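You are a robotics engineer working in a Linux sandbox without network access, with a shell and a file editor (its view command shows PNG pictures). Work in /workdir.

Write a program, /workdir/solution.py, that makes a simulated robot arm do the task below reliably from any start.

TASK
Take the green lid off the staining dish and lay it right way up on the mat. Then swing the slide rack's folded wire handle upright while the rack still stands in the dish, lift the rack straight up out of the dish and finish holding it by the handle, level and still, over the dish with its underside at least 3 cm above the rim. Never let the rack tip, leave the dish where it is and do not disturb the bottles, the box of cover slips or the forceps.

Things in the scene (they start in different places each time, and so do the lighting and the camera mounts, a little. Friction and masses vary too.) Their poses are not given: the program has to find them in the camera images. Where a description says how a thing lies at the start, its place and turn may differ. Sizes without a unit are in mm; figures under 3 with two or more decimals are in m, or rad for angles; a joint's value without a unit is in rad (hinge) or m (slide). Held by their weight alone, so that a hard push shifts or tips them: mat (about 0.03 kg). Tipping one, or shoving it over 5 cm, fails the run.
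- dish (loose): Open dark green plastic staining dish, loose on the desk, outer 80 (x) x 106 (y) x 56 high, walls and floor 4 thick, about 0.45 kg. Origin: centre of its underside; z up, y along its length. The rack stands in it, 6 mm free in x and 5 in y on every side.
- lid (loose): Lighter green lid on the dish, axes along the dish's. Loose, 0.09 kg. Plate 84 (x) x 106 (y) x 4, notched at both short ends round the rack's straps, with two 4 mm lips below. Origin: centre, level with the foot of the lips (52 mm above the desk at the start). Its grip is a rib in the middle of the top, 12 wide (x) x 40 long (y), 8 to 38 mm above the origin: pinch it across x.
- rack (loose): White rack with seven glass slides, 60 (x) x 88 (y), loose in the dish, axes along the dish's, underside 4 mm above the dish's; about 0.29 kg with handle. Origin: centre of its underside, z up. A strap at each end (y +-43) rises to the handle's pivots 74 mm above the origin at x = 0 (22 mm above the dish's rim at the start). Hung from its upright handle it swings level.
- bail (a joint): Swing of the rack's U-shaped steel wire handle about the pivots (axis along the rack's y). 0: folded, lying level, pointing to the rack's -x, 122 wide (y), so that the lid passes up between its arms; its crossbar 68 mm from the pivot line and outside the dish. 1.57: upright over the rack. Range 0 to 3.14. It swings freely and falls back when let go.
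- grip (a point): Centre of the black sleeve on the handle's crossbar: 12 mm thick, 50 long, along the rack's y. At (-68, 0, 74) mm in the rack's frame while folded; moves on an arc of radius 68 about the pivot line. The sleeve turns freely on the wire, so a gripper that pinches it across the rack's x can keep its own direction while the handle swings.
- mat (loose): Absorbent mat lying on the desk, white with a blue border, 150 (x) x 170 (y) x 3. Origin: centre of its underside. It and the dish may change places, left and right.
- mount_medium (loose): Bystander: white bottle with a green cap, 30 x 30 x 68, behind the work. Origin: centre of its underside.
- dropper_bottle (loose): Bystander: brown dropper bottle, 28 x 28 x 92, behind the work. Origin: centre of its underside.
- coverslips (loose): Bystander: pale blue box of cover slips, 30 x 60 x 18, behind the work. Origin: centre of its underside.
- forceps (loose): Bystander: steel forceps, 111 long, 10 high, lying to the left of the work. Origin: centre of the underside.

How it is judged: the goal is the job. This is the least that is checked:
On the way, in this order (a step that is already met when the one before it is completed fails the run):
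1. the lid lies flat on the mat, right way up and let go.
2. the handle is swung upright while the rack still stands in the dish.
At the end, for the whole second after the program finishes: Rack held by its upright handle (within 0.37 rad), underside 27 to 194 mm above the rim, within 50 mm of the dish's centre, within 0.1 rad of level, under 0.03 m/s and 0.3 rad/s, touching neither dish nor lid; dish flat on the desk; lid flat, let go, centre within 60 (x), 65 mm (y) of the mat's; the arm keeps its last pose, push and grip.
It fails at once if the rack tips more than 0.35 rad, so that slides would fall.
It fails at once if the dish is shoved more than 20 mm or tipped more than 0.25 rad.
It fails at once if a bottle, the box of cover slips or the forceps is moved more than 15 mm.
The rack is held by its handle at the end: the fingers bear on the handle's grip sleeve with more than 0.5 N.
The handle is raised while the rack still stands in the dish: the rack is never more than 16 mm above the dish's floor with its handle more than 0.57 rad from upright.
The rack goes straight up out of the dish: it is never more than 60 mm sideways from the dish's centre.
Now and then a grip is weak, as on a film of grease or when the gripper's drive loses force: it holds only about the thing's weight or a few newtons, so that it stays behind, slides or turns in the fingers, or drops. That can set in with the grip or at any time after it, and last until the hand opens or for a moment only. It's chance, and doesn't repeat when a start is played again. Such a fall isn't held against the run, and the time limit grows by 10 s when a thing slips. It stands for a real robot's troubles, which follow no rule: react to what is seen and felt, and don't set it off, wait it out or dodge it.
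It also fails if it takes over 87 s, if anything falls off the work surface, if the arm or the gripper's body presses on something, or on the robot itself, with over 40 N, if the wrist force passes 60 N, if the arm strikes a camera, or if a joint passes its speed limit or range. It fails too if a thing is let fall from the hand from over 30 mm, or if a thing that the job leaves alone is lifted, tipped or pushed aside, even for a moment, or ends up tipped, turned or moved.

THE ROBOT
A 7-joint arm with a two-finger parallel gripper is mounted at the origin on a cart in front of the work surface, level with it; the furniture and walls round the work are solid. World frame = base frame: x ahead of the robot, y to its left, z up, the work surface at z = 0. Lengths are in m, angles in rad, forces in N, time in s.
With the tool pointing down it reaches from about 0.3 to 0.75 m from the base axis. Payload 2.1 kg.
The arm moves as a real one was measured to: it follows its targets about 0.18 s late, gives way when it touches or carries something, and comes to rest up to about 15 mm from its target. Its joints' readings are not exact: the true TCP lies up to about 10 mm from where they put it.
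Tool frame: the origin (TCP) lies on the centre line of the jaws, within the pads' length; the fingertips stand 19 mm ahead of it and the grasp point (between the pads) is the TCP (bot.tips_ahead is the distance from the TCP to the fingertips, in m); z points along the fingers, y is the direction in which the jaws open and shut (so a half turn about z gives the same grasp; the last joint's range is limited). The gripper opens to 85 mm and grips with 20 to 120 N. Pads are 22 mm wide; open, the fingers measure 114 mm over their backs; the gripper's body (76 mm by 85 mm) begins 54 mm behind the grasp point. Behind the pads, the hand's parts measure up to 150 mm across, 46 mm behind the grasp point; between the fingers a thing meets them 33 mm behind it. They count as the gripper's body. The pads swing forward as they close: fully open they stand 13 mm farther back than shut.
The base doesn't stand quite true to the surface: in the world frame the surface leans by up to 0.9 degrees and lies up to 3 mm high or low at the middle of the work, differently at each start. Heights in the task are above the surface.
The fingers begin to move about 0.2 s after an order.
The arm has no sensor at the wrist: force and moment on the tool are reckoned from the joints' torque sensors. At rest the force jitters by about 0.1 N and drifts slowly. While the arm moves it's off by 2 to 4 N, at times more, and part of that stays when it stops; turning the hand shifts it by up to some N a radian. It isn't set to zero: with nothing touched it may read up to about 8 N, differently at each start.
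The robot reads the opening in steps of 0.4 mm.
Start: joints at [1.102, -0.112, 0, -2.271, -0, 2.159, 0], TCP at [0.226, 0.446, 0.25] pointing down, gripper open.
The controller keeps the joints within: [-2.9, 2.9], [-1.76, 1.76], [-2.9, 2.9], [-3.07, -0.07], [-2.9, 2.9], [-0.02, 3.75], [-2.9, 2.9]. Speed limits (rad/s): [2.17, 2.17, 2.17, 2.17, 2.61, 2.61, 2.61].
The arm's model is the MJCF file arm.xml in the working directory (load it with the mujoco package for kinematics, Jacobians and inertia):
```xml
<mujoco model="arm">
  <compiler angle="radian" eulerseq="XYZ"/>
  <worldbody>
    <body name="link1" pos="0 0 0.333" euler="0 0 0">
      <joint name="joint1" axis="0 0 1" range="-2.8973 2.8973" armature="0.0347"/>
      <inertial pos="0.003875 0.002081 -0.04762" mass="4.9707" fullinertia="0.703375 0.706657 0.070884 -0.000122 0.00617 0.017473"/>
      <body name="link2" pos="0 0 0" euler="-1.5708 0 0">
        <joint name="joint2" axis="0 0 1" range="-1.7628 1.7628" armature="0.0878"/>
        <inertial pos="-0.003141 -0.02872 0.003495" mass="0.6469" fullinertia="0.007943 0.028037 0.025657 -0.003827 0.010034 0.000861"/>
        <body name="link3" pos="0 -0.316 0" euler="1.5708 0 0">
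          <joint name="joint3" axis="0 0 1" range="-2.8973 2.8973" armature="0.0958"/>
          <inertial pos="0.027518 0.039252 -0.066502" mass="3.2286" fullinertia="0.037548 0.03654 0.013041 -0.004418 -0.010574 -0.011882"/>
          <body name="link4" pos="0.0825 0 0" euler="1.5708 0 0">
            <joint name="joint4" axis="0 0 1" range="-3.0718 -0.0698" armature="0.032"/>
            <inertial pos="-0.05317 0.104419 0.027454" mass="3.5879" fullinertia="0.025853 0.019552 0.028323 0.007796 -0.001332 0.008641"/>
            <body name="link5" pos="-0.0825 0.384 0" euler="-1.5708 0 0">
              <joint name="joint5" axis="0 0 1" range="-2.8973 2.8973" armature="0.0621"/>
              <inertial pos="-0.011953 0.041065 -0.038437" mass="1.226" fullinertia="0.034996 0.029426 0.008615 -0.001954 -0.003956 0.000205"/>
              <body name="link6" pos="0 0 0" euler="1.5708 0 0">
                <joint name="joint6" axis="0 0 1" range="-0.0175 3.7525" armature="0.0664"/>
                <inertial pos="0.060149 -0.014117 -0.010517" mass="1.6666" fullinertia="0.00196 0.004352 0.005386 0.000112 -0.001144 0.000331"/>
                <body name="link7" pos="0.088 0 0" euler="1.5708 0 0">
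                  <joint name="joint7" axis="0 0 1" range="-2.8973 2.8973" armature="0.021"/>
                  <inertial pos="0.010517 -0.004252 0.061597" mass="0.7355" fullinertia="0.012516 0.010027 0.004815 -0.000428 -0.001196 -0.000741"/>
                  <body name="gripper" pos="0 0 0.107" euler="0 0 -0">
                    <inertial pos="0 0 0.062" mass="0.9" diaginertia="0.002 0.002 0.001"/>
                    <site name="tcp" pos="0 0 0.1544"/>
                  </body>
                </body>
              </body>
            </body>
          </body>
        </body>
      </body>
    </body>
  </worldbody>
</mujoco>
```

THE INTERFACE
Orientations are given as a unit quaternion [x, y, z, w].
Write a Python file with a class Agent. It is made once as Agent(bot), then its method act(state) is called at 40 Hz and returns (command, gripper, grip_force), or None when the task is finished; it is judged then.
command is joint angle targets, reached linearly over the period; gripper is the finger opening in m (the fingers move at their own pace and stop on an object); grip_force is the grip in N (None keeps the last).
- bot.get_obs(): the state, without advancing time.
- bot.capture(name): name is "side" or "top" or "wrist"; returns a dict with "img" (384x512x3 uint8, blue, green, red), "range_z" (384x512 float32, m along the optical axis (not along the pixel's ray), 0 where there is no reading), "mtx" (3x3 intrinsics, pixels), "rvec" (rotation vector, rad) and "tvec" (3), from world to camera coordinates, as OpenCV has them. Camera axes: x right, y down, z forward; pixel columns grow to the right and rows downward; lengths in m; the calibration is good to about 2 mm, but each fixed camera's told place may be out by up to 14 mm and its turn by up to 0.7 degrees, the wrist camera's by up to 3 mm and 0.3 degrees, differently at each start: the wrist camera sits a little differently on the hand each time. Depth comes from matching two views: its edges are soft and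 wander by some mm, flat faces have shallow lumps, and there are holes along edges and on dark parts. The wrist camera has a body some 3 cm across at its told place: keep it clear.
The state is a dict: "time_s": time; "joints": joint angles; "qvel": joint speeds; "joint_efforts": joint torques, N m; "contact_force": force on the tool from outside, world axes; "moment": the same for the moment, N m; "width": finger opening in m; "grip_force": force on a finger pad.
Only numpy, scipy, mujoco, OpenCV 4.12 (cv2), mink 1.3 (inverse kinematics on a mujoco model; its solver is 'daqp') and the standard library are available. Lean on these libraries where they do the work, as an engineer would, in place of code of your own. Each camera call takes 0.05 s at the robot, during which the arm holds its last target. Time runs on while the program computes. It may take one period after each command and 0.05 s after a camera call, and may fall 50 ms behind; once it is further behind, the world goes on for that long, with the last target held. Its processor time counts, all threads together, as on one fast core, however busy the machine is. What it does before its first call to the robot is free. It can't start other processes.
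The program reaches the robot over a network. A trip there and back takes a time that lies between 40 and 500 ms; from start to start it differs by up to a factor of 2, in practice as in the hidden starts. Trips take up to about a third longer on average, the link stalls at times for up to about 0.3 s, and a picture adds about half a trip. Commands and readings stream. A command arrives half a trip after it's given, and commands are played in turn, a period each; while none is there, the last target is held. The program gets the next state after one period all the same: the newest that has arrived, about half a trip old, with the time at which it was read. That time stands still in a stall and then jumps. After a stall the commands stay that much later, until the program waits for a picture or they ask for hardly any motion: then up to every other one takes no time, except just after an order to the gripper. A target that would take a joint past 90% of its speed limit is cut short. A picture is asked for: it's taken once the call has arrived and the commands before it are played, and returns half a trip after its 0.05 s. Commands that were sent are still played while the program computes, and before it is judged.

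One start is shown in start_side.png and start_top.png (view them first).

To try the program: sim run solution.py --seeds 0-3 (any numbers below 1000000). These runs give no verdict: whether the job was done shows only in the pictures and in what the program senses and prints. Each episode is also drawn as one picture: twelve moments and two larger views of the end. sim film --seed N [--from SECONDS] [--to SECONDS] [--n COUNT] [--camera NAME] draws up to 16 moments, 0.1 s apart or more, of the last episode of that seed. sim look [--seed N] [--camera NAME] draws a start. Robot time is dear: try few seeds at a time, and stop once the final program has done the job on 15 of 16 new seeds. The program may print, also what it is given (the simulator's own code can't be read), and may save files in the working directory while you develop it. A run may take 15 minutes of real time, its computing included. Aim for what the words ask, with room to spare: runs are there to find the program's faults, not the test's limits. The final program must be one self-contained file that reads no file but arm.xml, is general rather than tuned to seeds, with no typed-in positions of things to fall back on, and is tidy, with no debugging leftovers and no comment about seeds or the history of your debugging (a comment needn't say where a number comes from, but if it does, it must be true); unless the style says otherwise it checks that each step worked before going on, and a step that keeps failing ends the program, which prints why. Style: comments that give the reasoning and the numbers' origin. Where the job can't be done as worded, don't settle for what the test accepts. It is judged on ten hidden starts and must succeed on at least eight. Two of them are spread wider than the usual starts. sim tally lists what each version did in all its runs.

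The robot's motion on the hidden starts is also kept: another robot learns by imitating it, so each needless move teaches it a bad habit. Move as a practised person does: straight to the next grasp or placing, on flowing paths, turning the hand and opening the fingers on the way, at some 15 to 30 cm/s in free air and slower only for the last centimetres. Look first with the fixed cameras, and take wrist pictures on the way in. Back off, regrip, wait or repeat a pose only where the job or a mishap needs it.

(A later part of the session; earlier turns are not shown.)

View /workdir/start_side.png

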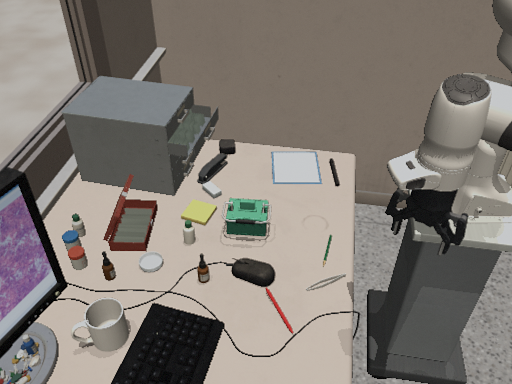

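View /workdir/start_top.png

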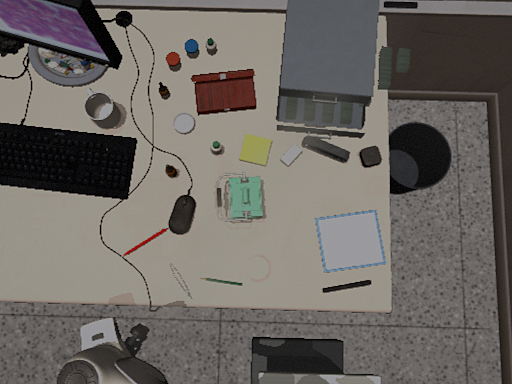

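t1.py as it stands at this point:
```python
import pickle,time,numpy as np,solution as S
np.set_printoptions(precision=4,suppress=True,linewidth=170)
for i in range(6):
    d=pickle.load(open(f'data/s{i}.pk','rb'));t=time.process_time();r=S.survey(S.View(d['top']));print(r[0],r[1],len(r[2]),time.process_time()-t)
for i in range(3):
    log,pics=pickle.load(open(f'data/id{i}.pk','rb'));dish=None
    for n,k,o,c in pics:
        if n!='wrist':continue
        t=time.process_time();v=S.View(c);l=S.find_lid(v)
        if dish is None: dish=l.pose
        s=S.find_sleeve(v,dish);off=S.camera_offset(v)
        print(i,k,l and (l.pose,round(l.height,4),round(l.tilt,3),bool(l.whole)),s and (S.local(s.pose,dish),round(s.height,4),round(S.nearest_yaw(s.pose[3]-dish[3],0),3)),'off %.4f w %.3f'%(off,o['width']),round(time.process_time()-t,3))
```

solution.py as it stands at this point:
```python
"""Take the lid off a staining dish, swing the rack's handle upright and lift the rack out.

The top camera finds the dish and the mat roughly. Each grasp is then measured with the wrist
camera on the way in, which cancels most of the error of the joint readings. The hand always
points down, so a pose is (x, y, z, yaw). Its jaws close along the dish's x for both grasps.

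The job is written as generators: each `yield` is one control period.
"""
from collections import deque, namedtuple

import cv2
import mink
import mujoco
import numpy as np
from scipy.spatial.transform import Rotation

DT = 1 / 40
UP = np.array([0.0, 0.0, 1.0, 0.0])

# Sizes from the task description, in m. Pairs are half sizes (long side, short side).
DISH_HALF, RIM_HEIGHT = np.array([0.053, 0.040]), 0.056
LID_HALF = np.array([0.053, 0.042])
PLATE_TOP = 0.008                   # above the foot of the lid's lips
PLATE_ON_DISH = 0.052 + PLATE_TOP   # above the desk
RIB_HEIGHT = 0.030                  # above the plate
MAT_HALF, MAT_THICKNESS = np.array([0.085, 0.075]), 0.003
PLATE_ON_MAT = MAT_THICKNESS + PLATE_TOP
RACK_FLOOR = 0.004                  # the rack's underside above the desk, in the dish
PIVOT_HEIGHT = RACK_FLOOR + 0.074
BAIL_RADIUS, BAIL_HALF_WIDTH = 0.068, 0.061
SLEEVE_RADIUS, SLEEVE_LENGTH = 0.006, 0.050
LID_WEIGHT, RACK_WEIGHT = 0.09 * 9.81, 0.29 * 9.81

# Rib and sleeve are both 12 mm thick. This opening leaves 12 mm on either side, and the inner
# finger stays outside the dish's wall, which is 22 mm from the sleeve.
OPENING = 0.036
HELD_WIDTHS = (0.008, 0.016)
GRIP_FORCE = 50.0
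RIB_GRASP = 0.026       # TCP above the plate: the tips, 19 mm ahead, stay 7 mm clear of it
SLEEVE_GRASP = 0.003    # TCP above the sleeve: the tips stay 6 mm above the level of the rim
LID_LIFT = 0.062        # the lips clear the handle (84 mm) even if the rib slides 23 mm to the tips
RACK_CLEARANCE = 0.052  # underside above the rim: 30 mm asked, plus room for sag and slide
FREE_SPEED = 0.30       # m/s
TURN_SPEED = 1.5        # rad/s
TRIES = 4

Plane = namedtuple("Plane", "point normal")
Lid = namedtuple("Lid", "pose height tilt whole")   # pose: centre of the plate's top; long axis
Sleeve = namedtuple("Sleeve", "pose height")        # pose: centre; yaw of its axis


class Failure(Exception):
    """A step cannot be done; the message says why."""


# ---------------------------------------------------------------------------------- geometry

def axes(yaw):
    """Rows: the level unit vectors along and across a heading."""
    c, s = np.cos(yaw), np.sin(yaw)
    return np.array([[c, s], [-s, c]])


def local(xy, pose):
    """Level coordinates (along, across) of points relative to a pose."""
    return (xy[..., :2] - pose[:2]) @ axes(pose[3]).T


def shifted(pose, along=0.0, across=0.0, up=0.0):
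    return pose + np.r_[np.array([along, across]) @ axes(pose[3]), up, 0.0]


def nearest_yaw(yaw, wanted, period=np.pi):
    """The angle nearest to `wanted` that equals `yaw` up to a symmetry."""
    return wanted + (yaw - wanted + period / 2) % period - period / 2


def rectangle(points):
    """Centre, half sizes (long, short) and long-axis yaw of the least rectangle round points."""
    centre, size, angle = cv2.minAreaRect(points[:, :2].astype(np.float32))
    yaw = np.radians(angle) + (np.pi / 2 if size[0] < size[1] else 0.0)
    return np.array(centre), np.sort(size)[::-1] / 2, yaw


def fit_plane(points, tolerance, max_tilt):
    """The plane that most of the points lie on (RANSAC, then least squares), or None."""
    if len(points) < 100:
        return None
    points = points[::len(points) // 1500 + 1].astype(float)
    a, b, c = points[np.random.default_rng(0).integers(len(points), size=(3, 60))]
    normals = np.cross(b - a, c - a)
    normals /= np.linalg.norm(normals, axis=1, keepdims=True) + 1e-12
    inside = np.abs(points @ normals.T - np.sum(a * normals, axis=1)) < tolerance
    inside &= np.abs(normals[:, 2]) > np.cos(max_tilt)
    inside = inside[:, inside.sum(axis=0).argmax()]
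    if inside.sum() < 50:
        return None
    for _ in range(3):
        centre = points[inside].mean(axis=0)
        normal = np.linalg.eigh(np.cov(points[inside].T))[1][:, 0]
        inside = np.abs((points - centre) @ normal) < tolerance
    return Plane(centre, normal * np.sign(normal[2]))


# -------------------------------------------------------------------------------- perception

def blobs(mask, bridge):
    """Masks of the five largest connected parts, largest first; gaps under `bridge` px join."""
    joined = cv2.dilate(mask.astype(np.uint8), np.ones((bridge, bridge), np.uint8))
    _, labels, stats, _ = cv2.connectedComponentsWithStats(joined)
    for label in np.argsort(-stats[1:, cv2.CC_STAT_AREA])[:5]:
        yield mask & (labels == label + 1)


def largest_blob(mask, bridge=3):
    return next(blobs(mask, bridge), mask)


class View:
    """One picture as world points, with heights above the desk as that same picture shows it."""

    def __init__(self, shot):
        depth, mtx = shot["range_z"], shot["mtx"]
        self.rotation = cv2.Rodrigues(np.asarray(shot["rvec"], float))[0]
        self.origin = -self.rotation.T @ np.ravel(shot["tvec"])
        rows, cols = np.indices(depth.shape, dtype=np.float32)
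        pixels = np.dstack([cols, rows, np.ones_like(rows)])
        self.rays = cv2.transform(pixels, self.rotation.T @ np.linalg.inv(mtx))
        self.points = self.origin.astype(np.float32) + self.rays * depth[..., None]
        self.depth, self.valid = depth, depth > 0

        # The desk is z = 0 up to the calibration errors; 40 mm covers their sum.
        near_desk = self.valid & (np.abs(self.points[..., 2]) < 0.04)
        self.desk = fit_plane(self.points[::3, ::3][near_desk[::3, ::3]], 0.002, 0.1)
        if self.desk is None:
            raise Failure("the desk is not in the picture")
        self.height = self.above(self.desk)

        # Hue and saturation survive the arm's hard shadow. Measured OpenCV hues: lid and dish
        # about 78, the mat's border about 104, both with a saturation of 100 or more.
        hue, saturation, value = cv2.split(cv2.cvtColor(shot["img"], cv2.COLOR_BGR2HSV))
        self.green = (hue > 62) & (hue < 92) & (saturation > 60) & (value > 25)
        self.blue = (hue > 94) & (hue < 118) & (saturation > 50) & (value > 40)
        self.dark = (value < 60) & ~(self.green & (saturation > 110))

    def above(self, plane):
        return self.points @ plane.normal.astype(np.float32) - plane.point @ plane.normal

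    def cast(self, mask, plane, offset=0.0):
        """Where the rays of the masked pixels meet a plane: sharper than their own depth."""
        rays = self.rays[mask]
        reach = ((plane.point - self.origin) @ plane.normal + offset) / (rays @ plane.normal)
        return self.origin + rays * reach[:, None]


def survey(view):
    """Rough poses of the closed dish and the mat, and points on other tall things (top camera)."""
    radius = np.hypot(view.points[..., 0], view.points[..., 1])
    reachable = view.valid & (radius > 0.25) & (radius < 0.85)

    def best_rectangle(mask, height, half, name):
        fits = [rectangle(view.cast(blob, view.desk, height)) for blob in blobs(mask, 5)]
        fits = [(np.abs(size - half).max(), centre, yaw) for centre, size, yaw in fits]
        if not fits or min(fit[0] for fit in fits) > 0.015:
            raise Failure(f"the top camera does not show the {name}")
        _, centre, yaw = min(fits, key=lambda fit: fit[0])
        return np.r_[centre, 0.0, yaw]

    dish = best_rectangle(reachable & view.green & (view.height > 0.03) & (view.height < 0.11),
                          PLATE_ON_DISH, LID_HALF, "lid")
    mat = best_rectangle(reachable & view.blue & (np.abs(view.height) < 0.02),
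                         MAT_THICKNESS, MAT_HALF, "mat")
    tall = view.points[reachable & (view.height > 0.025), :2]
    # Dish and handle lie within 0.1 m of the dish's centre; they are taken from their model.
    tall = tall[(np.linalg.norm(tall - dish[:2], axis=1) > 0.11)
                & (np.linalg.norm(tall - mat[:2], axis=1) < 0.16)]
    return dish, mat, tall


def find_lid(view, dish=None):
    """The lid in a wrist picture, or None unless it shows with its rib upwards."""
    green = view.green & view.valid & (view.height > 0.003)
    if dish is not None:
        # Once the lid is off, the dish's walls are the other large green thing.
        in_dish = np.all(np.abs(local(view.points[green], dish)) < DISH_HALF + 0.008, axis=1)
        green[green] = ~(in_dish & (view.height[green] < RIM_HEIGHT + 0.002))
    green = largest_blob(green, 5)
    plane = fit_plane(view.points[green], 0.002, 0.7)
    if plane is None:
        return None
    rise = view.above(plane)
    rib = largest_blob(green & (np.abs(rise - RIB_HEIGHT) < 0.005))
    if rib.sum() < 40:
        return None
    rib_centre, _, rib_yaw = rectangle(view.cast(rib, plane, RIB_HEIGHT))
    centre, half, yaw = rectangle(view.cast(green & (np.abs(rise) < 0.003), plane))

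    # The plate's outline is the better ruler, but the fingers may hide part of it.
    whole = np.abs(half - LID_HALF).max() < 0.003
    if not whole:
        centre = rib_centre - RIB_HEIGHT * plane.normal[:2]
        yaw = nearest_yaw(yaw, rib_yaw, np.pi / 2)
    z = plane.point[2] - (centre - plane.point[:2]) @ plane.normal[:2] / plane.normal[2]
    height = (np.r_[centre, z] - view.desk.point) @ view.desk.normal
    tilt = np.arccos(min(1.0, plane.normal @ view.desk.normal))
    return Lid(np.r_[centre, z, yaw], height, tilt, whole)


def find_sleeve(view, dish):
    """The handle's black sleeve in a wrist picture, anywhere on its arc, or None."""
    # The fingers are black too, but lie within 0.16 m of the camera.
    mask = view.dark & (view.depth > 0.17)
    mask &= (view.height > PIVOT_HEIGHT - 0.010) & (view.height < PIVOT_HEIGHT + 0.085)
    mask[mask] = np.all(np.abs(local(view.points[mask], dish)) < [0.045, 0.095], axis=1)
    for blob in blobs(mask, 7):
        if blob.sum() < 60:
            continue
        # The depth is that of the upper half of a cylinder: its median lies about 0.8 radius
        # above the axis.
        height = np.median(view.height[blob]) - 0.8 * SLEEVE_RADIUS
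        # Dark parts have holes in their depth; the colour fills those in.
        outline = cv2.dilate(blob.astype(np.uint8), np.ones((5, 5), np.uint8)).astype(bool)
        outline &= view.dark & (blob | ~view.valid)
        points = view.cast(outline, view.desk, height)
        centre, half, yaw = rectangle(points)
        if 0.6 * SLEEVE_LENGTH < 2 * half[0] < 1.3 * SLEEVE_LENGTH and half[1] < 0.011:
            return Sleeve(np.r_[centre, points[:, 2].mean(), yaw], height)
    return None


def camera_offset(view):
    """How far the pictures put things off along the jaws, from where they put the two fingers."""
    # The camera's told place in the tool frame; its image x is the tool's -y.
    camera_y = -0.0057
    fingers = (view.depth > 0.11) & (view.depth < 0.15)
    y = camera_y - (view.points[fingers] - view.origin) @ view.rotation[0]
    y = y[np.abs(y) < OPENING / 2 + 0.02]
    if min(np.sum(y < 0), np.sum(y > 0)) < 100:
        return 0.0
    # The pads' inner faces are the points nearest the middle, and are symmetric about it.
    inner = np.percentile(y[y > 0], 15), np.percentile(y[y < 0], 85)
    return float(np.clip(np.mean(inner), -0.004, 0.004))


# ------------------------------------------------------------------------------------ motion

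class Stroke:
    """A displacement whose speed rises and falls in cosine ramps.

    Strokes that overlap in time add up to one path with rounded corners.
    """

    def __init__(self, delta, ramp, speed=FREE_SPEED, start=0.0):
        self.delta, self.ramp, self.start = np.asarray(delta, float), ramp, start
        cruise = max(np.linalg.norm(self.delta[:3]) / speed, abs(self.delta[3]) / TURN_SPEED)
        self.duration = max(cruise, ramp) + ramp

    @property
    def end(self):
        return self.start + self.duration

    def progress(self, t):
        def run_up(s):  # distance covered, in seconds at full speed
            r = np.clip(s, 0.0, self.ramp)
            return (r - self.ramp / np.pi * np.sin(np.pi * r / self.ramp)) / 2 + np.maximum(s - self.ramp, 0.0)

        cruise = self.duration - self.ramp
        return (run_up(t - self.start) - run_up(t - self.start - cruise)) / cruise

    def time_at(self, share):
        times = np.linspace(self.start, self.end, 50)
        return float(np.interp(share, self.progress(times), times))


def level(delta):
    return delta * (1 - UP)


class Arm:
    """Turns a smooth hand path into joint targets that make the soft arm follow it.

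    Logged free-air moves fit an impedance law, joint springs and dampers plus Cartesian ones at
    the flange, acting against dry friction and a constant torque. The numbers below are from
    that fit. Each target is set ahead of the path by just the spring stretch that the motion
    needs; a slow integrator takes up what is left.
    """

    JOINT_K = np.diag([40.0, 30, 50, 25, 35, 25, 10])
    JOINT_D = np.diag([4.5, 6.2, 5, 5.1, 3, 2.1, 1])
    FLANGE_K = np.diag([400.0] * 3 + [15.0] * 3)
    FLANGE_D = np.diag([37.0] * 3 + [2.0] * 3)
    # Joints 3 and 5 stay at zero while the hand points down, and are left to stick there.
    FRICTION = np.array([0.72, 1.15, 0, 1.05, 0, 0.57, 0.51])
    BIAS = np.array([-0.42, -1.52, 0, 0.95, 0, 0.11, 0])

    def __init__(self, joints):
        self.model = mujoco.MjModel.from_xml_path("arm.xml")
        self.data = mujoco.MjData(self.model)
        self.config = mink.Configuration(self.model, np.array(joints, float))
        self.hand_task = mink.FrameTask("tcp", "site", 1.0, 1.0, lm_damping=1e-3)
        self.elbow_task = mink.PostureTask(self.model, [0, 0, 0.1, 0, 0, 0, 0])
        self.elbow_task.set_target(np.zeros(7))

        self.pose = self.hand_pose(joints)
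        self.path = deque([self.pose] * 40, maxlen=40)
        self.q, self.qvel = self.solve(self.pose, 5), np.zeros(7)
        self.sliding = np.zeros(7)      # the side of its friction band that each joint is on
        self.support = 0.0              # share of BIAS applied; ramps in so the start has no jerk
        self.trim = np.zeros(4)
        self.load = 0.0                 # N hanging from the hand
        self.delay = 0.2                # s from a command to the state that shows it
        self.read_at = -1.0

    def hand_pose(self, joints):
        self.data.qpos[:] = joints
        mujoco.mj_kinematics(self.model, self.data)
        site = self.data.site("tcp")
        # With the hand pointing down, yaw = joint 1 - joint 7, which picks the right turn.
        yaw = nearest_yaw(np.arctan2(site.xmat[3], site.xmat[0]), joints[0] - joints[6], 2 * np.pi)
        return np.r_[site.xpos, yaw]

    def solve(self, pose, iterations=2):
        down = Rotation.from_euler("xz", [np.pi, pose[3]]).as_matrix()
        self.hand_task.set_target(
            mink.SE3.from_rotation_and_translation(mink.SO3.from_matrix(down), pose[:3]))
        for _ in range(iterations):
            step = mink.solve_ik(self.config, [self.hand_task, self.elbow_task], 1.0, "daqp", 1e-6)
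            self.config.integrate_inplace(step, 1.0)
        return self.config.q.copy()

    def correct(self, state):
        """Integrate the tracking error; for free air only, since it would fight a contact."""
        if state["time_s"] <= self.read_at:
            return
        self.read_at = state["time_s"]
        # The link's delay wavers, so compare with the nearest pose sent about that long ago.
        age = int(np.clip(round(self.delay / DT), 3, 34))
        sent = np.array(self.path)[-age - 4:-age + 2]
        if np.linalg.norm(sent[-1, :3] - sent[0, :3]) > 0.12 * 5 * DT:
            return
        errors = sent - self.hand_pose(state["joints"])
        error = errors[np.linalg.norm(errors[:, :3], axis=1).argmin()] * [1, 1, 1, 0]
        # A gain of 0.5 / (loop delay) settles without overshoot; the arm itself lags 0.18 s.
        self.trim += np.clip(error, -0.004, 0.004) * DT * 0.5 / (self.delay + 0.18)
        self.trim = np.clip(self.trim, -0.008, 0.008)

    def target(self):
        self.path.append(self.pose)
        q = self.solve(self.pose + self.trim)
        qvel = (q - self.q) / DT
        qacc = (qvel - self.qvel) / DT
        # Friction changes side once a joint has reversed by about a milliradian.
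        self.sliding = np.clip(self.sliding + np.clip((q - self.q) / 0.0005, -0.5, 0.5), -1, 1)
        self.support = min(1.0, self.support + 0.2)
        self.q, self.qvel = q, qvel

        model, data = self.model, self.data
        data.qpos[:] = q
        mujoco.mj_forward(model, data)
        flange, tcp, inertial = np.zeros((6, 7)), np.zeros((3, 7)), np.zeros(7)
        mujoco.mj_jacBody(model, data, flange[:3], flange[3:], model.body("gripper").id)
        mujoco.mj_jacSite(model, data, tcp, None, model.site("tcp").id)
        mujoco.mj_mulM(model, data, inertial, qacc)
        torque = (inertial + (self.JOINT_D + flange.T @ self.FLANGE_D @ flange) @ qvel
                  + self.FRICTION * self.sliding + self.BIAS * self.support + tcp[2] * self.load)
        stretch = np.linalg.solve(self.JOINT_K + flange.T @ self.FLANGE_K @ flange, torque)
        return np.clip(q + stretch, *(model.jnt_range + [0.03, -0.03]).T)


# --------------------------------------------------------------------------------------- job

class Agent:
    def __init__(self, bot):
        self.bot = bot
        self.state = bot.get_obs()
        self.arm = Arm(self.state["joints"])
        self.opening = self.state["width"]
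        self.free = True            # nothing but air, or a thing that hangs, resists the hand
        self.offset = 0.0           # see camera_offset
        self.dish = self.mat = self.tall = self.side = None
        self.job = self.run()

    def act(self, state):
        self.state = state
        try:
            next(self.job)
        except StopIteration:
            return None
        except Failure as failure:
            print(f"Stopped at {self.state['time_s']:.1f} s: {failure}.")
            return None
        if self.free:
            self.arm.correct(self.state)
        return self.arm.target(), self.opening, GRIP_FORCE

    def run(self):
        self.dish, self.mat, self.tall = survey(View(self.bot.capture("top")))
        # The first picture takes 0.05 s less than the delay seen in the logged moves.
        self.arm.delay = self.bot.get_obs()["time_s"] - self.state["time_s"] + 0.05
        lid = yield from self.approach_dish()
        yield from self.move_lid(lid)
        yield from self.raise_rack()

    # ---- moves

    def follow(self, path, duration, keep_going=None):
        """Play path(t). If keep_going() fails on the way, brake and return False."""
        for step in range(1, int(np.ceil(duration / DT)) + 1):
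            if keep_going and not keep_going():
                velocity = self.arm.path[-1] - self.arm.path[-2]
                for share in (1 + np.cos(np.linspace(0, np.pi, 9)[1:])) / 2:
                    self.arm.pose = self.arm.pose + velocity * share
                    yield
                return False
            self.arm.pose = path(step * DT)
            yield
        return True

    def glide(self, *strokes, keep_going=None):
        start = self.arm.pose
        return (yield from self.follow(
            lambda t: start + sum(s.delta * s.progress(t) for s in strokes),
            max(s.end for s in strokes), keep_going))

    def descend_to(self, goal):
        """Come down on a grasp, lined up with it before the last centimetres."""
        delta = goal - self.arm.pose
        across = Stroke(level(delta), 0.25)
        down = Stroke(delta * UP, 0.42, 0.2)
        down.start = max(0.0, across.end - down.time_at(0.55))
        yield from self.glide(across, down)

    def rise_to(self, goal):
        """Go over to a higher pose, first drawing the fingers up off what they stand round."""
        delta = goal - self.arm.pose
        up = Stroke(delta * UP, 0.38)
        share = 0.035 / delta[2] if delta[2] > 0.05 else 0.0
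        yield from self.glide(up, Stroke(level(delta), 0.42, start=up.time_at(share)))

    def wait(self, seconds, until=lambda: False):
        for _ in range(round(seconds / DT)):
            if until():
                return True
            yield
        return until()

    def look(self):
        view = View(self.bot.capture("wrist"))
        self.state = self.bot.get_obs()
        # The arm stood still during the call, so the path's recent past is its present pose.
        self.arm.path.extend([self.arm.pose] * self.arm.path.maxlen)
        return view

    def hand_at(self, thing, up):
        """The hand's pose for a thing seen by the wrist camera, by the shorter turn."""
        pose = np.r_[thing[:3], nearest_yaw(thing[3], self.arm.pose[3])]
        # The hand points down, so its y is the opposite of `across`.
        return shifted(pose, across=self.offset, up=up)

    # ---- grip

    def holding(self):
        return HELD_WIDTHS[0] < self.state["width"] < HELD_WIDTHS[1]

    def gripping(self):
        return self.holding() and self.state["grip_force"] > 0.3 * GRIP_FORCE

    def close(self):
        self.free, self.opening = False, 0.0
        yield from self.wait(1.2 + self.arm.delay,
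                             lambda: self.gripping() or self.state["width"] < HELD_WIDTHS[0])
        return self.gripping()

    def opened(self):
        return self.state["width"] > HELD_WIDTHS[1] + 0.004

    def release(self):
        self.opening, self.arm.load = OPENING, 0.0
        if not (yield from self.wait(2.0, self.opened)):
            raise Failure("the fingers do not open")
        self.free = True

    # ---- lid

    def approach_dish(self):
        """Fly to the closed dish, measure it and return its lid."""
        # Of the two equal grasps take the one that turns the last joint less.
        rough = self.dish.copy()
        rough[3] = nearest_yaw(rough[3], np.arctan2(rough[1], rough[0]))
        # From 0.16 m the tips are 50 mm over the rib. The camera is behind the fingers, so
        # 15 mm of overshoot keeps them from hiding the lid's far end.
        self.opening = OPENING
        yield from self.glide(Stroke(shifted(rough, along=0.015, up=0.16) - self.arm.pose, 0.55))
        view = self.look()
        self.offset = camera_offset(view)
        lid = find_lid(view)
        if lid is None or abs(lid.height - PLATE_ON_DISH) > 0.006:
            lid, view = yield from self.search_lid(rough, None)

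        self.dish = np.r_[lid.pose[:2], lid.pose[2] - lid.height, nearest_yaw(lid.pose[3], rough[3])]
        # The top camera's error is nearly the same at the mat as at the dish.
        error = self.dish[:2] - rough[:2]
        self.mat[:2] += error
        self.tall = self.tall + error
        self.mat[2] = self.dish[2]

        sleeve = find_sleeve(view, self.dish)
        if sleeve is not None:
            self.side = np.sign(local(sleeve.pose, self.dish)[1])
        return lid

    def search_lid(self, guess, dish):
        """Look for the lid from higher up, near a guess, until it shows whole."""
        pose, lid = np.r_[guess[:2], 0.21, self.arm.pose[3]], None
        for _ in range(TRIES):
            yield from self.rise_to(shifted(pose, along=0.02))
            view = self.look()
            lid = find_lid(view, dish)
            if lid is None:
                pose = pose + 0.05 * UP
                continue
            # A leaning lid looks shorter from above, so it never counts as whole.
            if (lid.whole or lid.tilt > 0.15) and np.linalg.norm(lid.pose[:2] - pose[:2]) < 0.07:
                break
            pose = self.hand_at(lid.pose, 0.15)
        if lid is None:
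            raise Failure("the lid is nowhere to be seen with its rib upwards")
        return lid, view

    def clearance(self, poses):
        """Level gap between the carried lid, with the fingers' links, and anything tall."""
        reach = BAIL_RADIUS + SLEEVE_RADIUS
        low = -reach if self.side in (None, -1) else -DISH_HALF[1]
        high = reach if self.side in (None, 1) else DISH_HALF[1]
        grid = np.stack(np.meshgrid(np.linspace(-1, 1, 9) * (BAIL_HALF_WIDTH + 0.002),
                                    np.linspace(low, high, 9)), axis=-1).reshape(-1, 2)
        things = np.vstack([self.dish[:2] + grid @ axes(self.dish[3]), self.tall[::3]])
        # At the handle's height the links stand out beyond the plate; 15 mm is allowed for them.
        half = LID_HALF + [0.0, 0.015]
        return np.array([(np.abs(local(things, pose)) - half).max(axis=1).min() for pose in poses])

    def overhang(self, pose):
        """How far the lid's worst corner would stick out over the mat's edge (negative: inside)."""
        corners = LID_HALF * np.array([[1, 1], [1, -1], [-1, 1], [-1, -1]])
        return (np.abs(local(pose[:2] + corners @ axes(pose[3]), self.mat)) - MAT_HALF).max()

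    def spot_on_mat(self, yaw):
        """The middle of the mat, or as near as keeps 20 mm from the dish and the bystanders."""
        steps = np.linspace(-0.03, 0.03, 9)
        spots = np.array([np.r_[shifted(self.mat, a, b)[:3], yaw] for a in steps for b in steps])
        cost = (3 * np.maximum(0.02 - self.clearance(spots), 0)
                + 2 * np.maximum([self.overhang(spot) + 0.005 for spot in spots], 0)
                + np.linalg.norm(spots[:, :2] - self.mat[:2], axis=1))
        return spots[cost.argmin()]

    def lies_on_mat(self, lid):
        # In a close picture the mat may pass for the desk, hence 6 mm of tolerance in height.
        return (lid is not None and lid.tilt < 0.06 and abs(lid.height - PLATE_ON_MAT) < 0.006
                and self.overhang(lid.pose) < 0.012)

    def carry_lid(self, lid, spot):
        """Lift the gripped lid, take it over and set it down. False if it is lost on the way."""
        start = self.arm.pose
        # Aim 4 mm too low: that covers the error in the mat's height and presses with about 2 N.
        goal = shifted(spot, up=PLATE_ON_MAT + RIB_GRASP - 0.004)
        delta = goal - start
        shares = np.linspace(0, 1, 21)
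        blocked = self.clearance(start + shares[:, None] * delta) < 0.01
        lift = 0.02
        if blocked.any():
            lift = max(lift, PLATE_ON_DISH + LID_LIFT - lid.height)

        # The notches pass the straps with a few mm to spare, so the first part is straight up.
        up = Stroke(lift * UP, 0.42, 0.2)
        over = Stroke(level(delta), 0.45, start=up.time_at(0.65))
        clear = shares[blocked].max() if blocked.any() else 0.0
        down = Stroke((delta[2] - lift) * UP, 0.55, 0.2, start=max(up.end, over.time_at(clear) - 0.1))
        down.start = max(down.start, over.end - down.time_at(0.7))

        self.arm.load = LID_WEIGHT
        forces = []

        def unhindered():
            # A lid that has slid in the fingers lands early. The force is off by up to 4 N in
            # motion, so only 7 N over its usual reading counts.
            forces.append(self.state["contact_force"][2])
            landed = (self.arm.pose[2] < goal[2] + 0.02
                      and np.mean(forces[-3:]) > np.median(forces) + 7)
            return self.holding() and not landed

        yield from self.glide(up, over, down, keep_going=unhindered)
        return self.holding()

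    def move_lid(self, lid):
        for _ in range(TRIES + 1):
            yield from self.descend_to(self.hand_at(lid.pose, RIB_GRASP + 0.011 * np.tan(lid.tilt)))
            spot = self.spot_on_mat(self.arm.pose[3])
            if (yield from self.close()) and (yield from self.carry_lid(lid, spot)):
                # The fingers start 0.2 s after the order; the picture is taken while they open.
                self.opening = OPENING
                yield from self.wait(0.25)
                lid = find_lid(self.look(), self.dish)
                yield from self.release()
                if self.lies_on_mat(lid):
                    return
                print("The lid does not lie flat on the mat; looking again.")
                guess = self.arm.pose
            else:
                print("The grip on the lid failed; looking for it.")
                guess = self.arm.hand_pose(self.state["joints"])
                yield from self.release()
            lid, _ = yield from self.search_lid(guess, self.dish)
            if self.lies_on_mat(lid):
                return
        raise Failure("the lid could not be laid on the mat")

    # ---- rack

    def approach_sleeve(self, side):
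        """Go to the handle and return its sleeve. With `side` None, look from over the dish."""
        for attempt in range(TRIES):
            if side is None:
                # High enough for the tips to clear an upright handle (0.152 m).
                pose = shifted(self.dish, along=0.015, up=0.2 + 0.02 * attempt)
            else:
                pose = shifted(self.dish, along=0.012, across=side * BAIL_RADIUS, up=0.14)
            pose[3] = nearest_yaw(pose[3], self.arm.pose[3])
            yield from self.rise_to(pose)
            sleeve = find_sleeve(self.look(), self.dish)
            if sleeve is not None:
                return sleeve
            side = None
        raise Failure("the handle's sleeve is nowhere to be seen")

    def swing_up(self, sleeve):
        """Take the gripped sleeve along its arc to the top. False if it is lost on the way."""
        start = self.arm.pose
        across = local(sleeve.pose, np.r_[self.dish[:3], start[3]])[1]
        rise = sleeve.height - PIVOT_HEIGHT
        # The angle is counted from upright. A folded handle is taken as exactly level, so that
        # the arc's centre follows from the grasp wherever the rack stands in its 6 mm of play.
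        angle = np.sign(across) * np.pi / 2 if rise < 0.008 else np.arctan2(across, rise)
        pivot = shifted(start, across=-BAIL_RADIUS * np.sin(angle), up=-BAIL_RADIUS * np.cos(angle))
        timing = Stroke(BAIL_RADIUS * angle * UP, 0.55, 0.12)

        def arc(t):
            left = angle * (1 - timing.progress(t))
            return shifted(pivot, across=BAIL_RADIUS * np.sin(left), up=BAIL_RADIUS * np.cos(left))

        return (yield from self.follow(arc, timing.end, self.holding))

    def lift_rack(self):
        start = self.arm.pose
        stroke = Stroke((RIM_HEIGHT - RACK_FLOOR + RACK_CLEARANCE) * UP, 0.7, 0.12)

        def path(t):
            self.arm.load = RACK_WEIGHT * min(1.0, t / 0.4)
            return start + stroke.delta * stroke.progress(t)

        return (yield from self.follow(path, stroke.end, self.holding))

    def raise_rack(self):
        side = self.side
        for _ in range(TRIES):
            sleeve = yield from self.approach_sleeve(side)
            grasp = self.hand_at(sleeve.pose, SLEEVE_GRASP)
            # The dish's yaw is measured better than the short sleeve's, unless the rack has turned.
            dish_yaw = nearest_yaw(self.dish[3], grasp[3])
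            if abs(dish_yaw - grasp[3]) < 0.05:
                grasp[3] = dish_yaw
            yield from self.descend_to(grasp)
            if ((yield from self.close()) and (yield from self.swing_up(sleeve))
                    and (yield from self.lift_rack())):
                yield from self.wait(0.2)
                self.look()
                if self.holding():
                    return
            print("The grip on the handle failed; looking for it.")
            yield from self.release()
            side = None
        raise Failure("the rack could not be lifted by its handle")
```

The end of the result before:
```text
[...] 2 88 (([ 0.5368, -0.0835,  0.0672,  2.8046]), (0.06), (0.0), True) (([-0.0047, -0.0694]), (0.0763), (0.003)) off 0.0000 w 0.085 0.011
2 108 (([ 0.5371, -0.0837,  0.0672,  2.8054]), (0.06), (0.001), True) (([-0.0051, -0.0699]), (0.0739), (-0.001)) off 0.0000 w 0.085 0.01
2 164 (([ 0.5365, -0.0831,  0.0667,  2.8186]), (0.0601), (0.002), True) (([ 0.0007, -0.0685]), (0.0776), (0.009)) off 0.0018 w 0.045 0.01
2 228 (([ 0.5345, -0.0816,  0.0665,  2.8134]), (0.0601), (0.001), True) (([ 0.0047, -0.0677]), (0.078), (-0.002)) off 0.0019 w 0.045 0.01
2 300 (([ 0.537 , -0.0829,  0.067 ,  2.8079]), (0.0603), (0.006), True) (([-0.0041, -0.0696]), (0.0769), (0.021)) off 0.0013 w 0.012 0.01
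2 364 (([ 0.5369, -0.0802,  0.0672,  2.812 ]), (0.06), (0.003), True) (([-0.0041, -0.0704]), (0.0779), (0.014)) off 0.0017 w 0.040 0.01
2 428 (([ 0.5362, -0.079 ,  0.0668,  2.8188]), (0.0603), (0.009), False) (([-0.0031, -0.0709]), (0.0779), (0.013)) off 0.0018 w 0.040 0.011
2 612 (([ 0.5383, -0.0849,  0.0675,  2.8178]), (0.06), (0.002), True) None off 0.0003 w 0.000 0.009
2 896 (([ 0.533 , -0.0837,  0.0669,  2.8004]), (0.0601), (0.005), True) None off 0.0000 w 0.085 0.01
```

```bash
cd /workdir; cat > t2.py <<'E'
import pickle,numpy as np,cv2,solution as S
for i in range(3):
    log,pics=pickle.load(open(f'data/id{i}.pk','rb'))
    for n,k,o,c in pics[1:8:2]:
        v=S.View(c);l=S.find_lid(v);L=S.local(v.points,l.pose);V=c['img'].max(2)
        m=(v.depth>.17)&(v.height>.074)&(v.height<.09)
        s=m&(abs(L[...,0])<.02)&(abs(abs(L[...,1])-.068)<.004);w=m&(abs(L[...,0])>.032)&(abs(L[...,1])>.02)
        print(i,k,'sleeve',np.percentile(V[s],[5,50,90,99]),'wire',np.percentile(V[w],[1,10,50,90]),'desk',np.percentile(V[v.valid&(abs(v.height)<.002)],[5,50,90]))
E
python t2.py
```

```text
0 88 sleeve [13.   33.   46.   53.27] wire [ 62.   66.   72.  157.7] desk [ 90. 165. 169.]
0 164 sleeve [12.9 26.  44.  53. ] wire [ 58.82 100.   108.   191.6 ] desk [101. 180. 184.]
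0 300 sleeve [13.   28.   45.   53.18] wire [ 93.   98.  107.  187.7] desk [ 99. 177. 181.]
0 428 sleeve [ 8.  24.  40.7 49. ] wire [ 82.   92.2 102.  178. ] desk [ 92. 168. 173.]
1 88 sleeve [17.2  41.   67.   76.08] wire [ 46.  51.  58. 172.] desk [ 90. 158. 162.]
1 164 sleeve [ 9. 25. 55. 69.] wire [ 64.35  92.7  164.   177.  ] desk [ 94. 164. 168.]
1 300 sleeve [ 7.  28.  59.  72.5] wire [ 74.77  95.   164.   181.  ] desk [ 94. 163. 168.]
1 428 sleeve [ 1.   17.   26.1  32.81] wire [ 54.1  79.   94.  171. ] desk [ 93. 164. 169.]
2 88 sleeve [53. 62. 69. 72.] wire [ 82.99  98.9  109.   170.  ] desk [106. 178. 182.]
2 164 sleeve [48.   57.5  64.   68.77] wire [ 55.68  94.   102.   164.  ] desk [105. 177. 182.]
2 300 sleeve [51. 61. 68. 72.] wire [ 55.16  94.8  103.   165.  ] desk [106. 178. 183.]
2 428 sleeve [14.   26.   35.   82.32] wire [ 53.98  92.   129.   168.  ] desk [104. 176. 182.]
```

```bash
cd /workdir; python - <<'E'
s=open('solution.py').read()
s=s.replace("""        self.dark = (value < 60) & ~(self.green & (saturation > 110))
""","""        # The sleeve measured at most 0.47 of the lit desk's brightness, shadow on the desk 0.55.
        lit = np.percentile(value[near_desk][::20], 90)
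        self.dark = (value < 0.48 * lit) & ~(self.green & (saturation > 110))
""")
a=s.index("    for blob in blobs(mask, 7):");b=s.index("        centre, half, yaw = rectangle(points)")
s=s[:a]+"""    # Dark parts have holes in their depth, which the colour fills in. The opening removes shaded
    # wire, under 7 px thick from where the pictures are taken; the sleeve is 10 px or more.
    beside = cv2.dilate(mask.astype(np.uint8), np.ones((9, 9), np.uint8)).astype(bool)
    filled = (mask | (beside & view.dark & ~view.valid)).astype(np.uint8)
    filled = cv2.morphologyEx(filled, cv2.MORPH_CLOSE, np.ones((3, 3), np.uint8))
    filled = cv2.morphologyEx(filled, cv2.MORPH_OPEN, np.ones((7, 7), np.uint8)).astype(bool)
    for blob in blobs(filled, 3):
        if np.sum(blob & mask) < 40:
            continue
        # The depth is that of the upper half of a cylinder: its median lies about 0.8 radius
        # above the axis.
        height = np.median(view.height[blob & mask]) - 0.8 * SLEEVE_RADIUS
        points = view.cast(blob, view.desk, height)
"""+s[b:]
open('solution.py','w').write(s)
E
OMP_NUM_THREADS=1 python t1.py | sed 's/np.float64//g;s/array//g' | cut -d')' -f4- | tail -27
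cat > wrap.txt <<'E'

import pickle,os,time
_A=Agent
class _Bot:
    def __init__(s,b,o): s.b=b;s.o=o
    def get_obs(s): return s.b.get_obs()
    def capture(s,n):
        c=s.b.capture(n);s.o.pics.append((n,len(s.o.log),s.b.get_obs(),c));return c
class Agent(_A):
    def __init__(s,bot):
        s.log=[];s.pics=[];super().__init__(_Bot(bot,s))
    def act(s,st):
        r=super().act(st)
        if r is None:
            t=s.state['time_s']
            for _ in range(BURST): s.bot.capture('wrist')
            os.makedirs('runs',exist_ok=True);f='runs/r%03d.pk'%len(os.listdir('runs'));print(f,'done at',t,'dish',s.dish,'mat',s.mat,'delay',s.arm.delay)
            pickle.dump(dict(log=s.log,pics=s.pics,dish=s.dish,mat=s.mat,delay=s.arm.delay),open(f,'wb'))
        else: s.log.append((s.arm.pose.copy(),r[0],r[1],st,s.arm.trim.copy()))
        return r
E
(cat solution.py wrap.txt; echo BURST=7) > dev.py; sim run dev.py --seeds 0-2
```

```text
, True) (([0.0027, 0.0673]), (0.078), (0.004)) off 0.0000 w 0.085 0.015
, True) (([0.0027, 0.0675]), (0.0779), (-0.002)) off 0.0000 w 0.085 0.014
, True) (([0.0035, 0.0685]), (0.0779), (0.003)) off -0.0013 w 0.045 0.012
, True) (([0.0031, 0.0694]), (0.078), (0.011)) off -0.0013 w 0.045 0.012
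, True) (([0.003 , 0.0681]), (0.078), (-0.004)) off -0.0011 w 0.012 0.013
, True) (([0.004 , 0.0684]), (0.078), (0.05)) off -0.0012 w 0.040 0.011
, True) (([0.0049, 0.0695]), (0.0782), (0.008)) off -0.0012 w 0.040 0.012
, True) (([0.0031, 0.0655]), (0.0778), (0.017)) off -0.0002 w 0.000 0.012
, True) (([0.0005, 0.0685]), (0.0788), (-0.002)) off 0.0000 w 0.085 0.011
, True) (([ 0.0017, -0.0674]), (0.0778), (-0.014)) off 0.0000 w 0.085 0.013
, True) (([ 0.0015, -0.0676]), (0.0781), (0.001)) off 0.0000 w 0.085 0.012
, True) (([ 0.0013, -0.0672]), (0.0778), (0.009)) off -0.0004 w 0.045 0.012
, True) None off -0.0005 w 0.045 0.012
, True) (([-0.0009, -0.0675]), (0.0778), (0.001)) off -0.0008 w 0.012 0.011
, True) (([ 0.0021, -0.0667]), (0.0772), (0.019)) off -0.0005 w 0.040 0.011
, True) (([ 0.0029, -0.0657]), (0.0773), (0.021)) off -0.0005 w 0.040 0.012
, True) (([ 0.0011, -0.0688]), (0.0773), (-0.008)) off -0.0002 w 0.000 0.013
, True) (([ 0.0011, -0.0674]), (0.0773), (0.004)) off 0.0000 w 0.085 0.011
, True) (([-0.0039, -0.0691]), (0.0777), (0.004)) off 0.0000 w 0.085 0.011
, True) (([-0.0039, -0.0693]), (0.0776), (0.014)) off 0.0000 w 0.085 0.011
, True) (([ 0.0056, -0.0699]), (0.0777), (0.029)) off 0.0018 w 0.045 0.011
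, True) (([ 0.008 , -0.0702]), (0.078), (0.028)) off 0.0019 w 0.045 0.011
, True) (([-0.0033, -0.0691]), (0.0776), (0.03)) off 0.0013 w 0.012 0.011
, True) (([-0.0036, -0.0704]), (0.0778), (0.002)) off 0.0017 w 0.040 0.011
, False) (([-0.0031, -0.0709]), (0.0778), (-0.002)) off 0.0018 w 0.040 0.011
, True) (([-0.0034, -0.0679]), (0.0777), (0.023)) off 0.0003 w 0.000 0.011
, True) (([-0.002 , -0.0684]), (0.0772), (0.005)) off 0.0000 w 0.085 0.011
seed 0: ran (20.08 s)
  peaks (forces smoothed over 0.04 s; joint_speed as a share of its limit): {'wrist_N': 7.28, 'joint_speed': 0.31}
  printed:
    The grip on the lid failed; looking for it.
    runs/r001.pk done at 17.3417 dish [0.59680241 0.1449338  0.00792644 1.1714753 ] mat [ 0.5524587  -0.04626296  0.00792644  1.69914608] delay 0.2
seed 1: ran (21.7 s)
  peaks (forces smoothed over 0.04 s; joint_speed as a share of its limit): {'wrist_N': 11.27, 'joint_speed': 0.32}
  printed:
    The grip on the lid failed; looking for it.
    runs/r002.pk done at 18.4333 dish [ 0.53650844 -0.08224569  0.00644399 -0.33674713] mat [0.53318536 0.17807658 0.00644399 1.51689514] delay 0.25
seed 2: ran (15.68 s)
  peaks (forces smoothed over 0.04 s; joint_speed as a share of its limit): {'wrist_N': 14.99, 'joint_speed': 0.29}
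  printed:
    runs/r000.pk done at 13.0833 dish [0.57890248 0.06635416 0.0019515  0.37102558] mat [0.59670556 0.21902128 0.0019515  1.63758769] delay 0.18330000000000002
seed 0 drawn, picture: /workdir/pics/film_12_0.png
seed 1 drawn, picture: /workdir/pics/film_12_1.png
seed 2 drawn, picture: /workdir/pics/film_12_2.png
3 run
```

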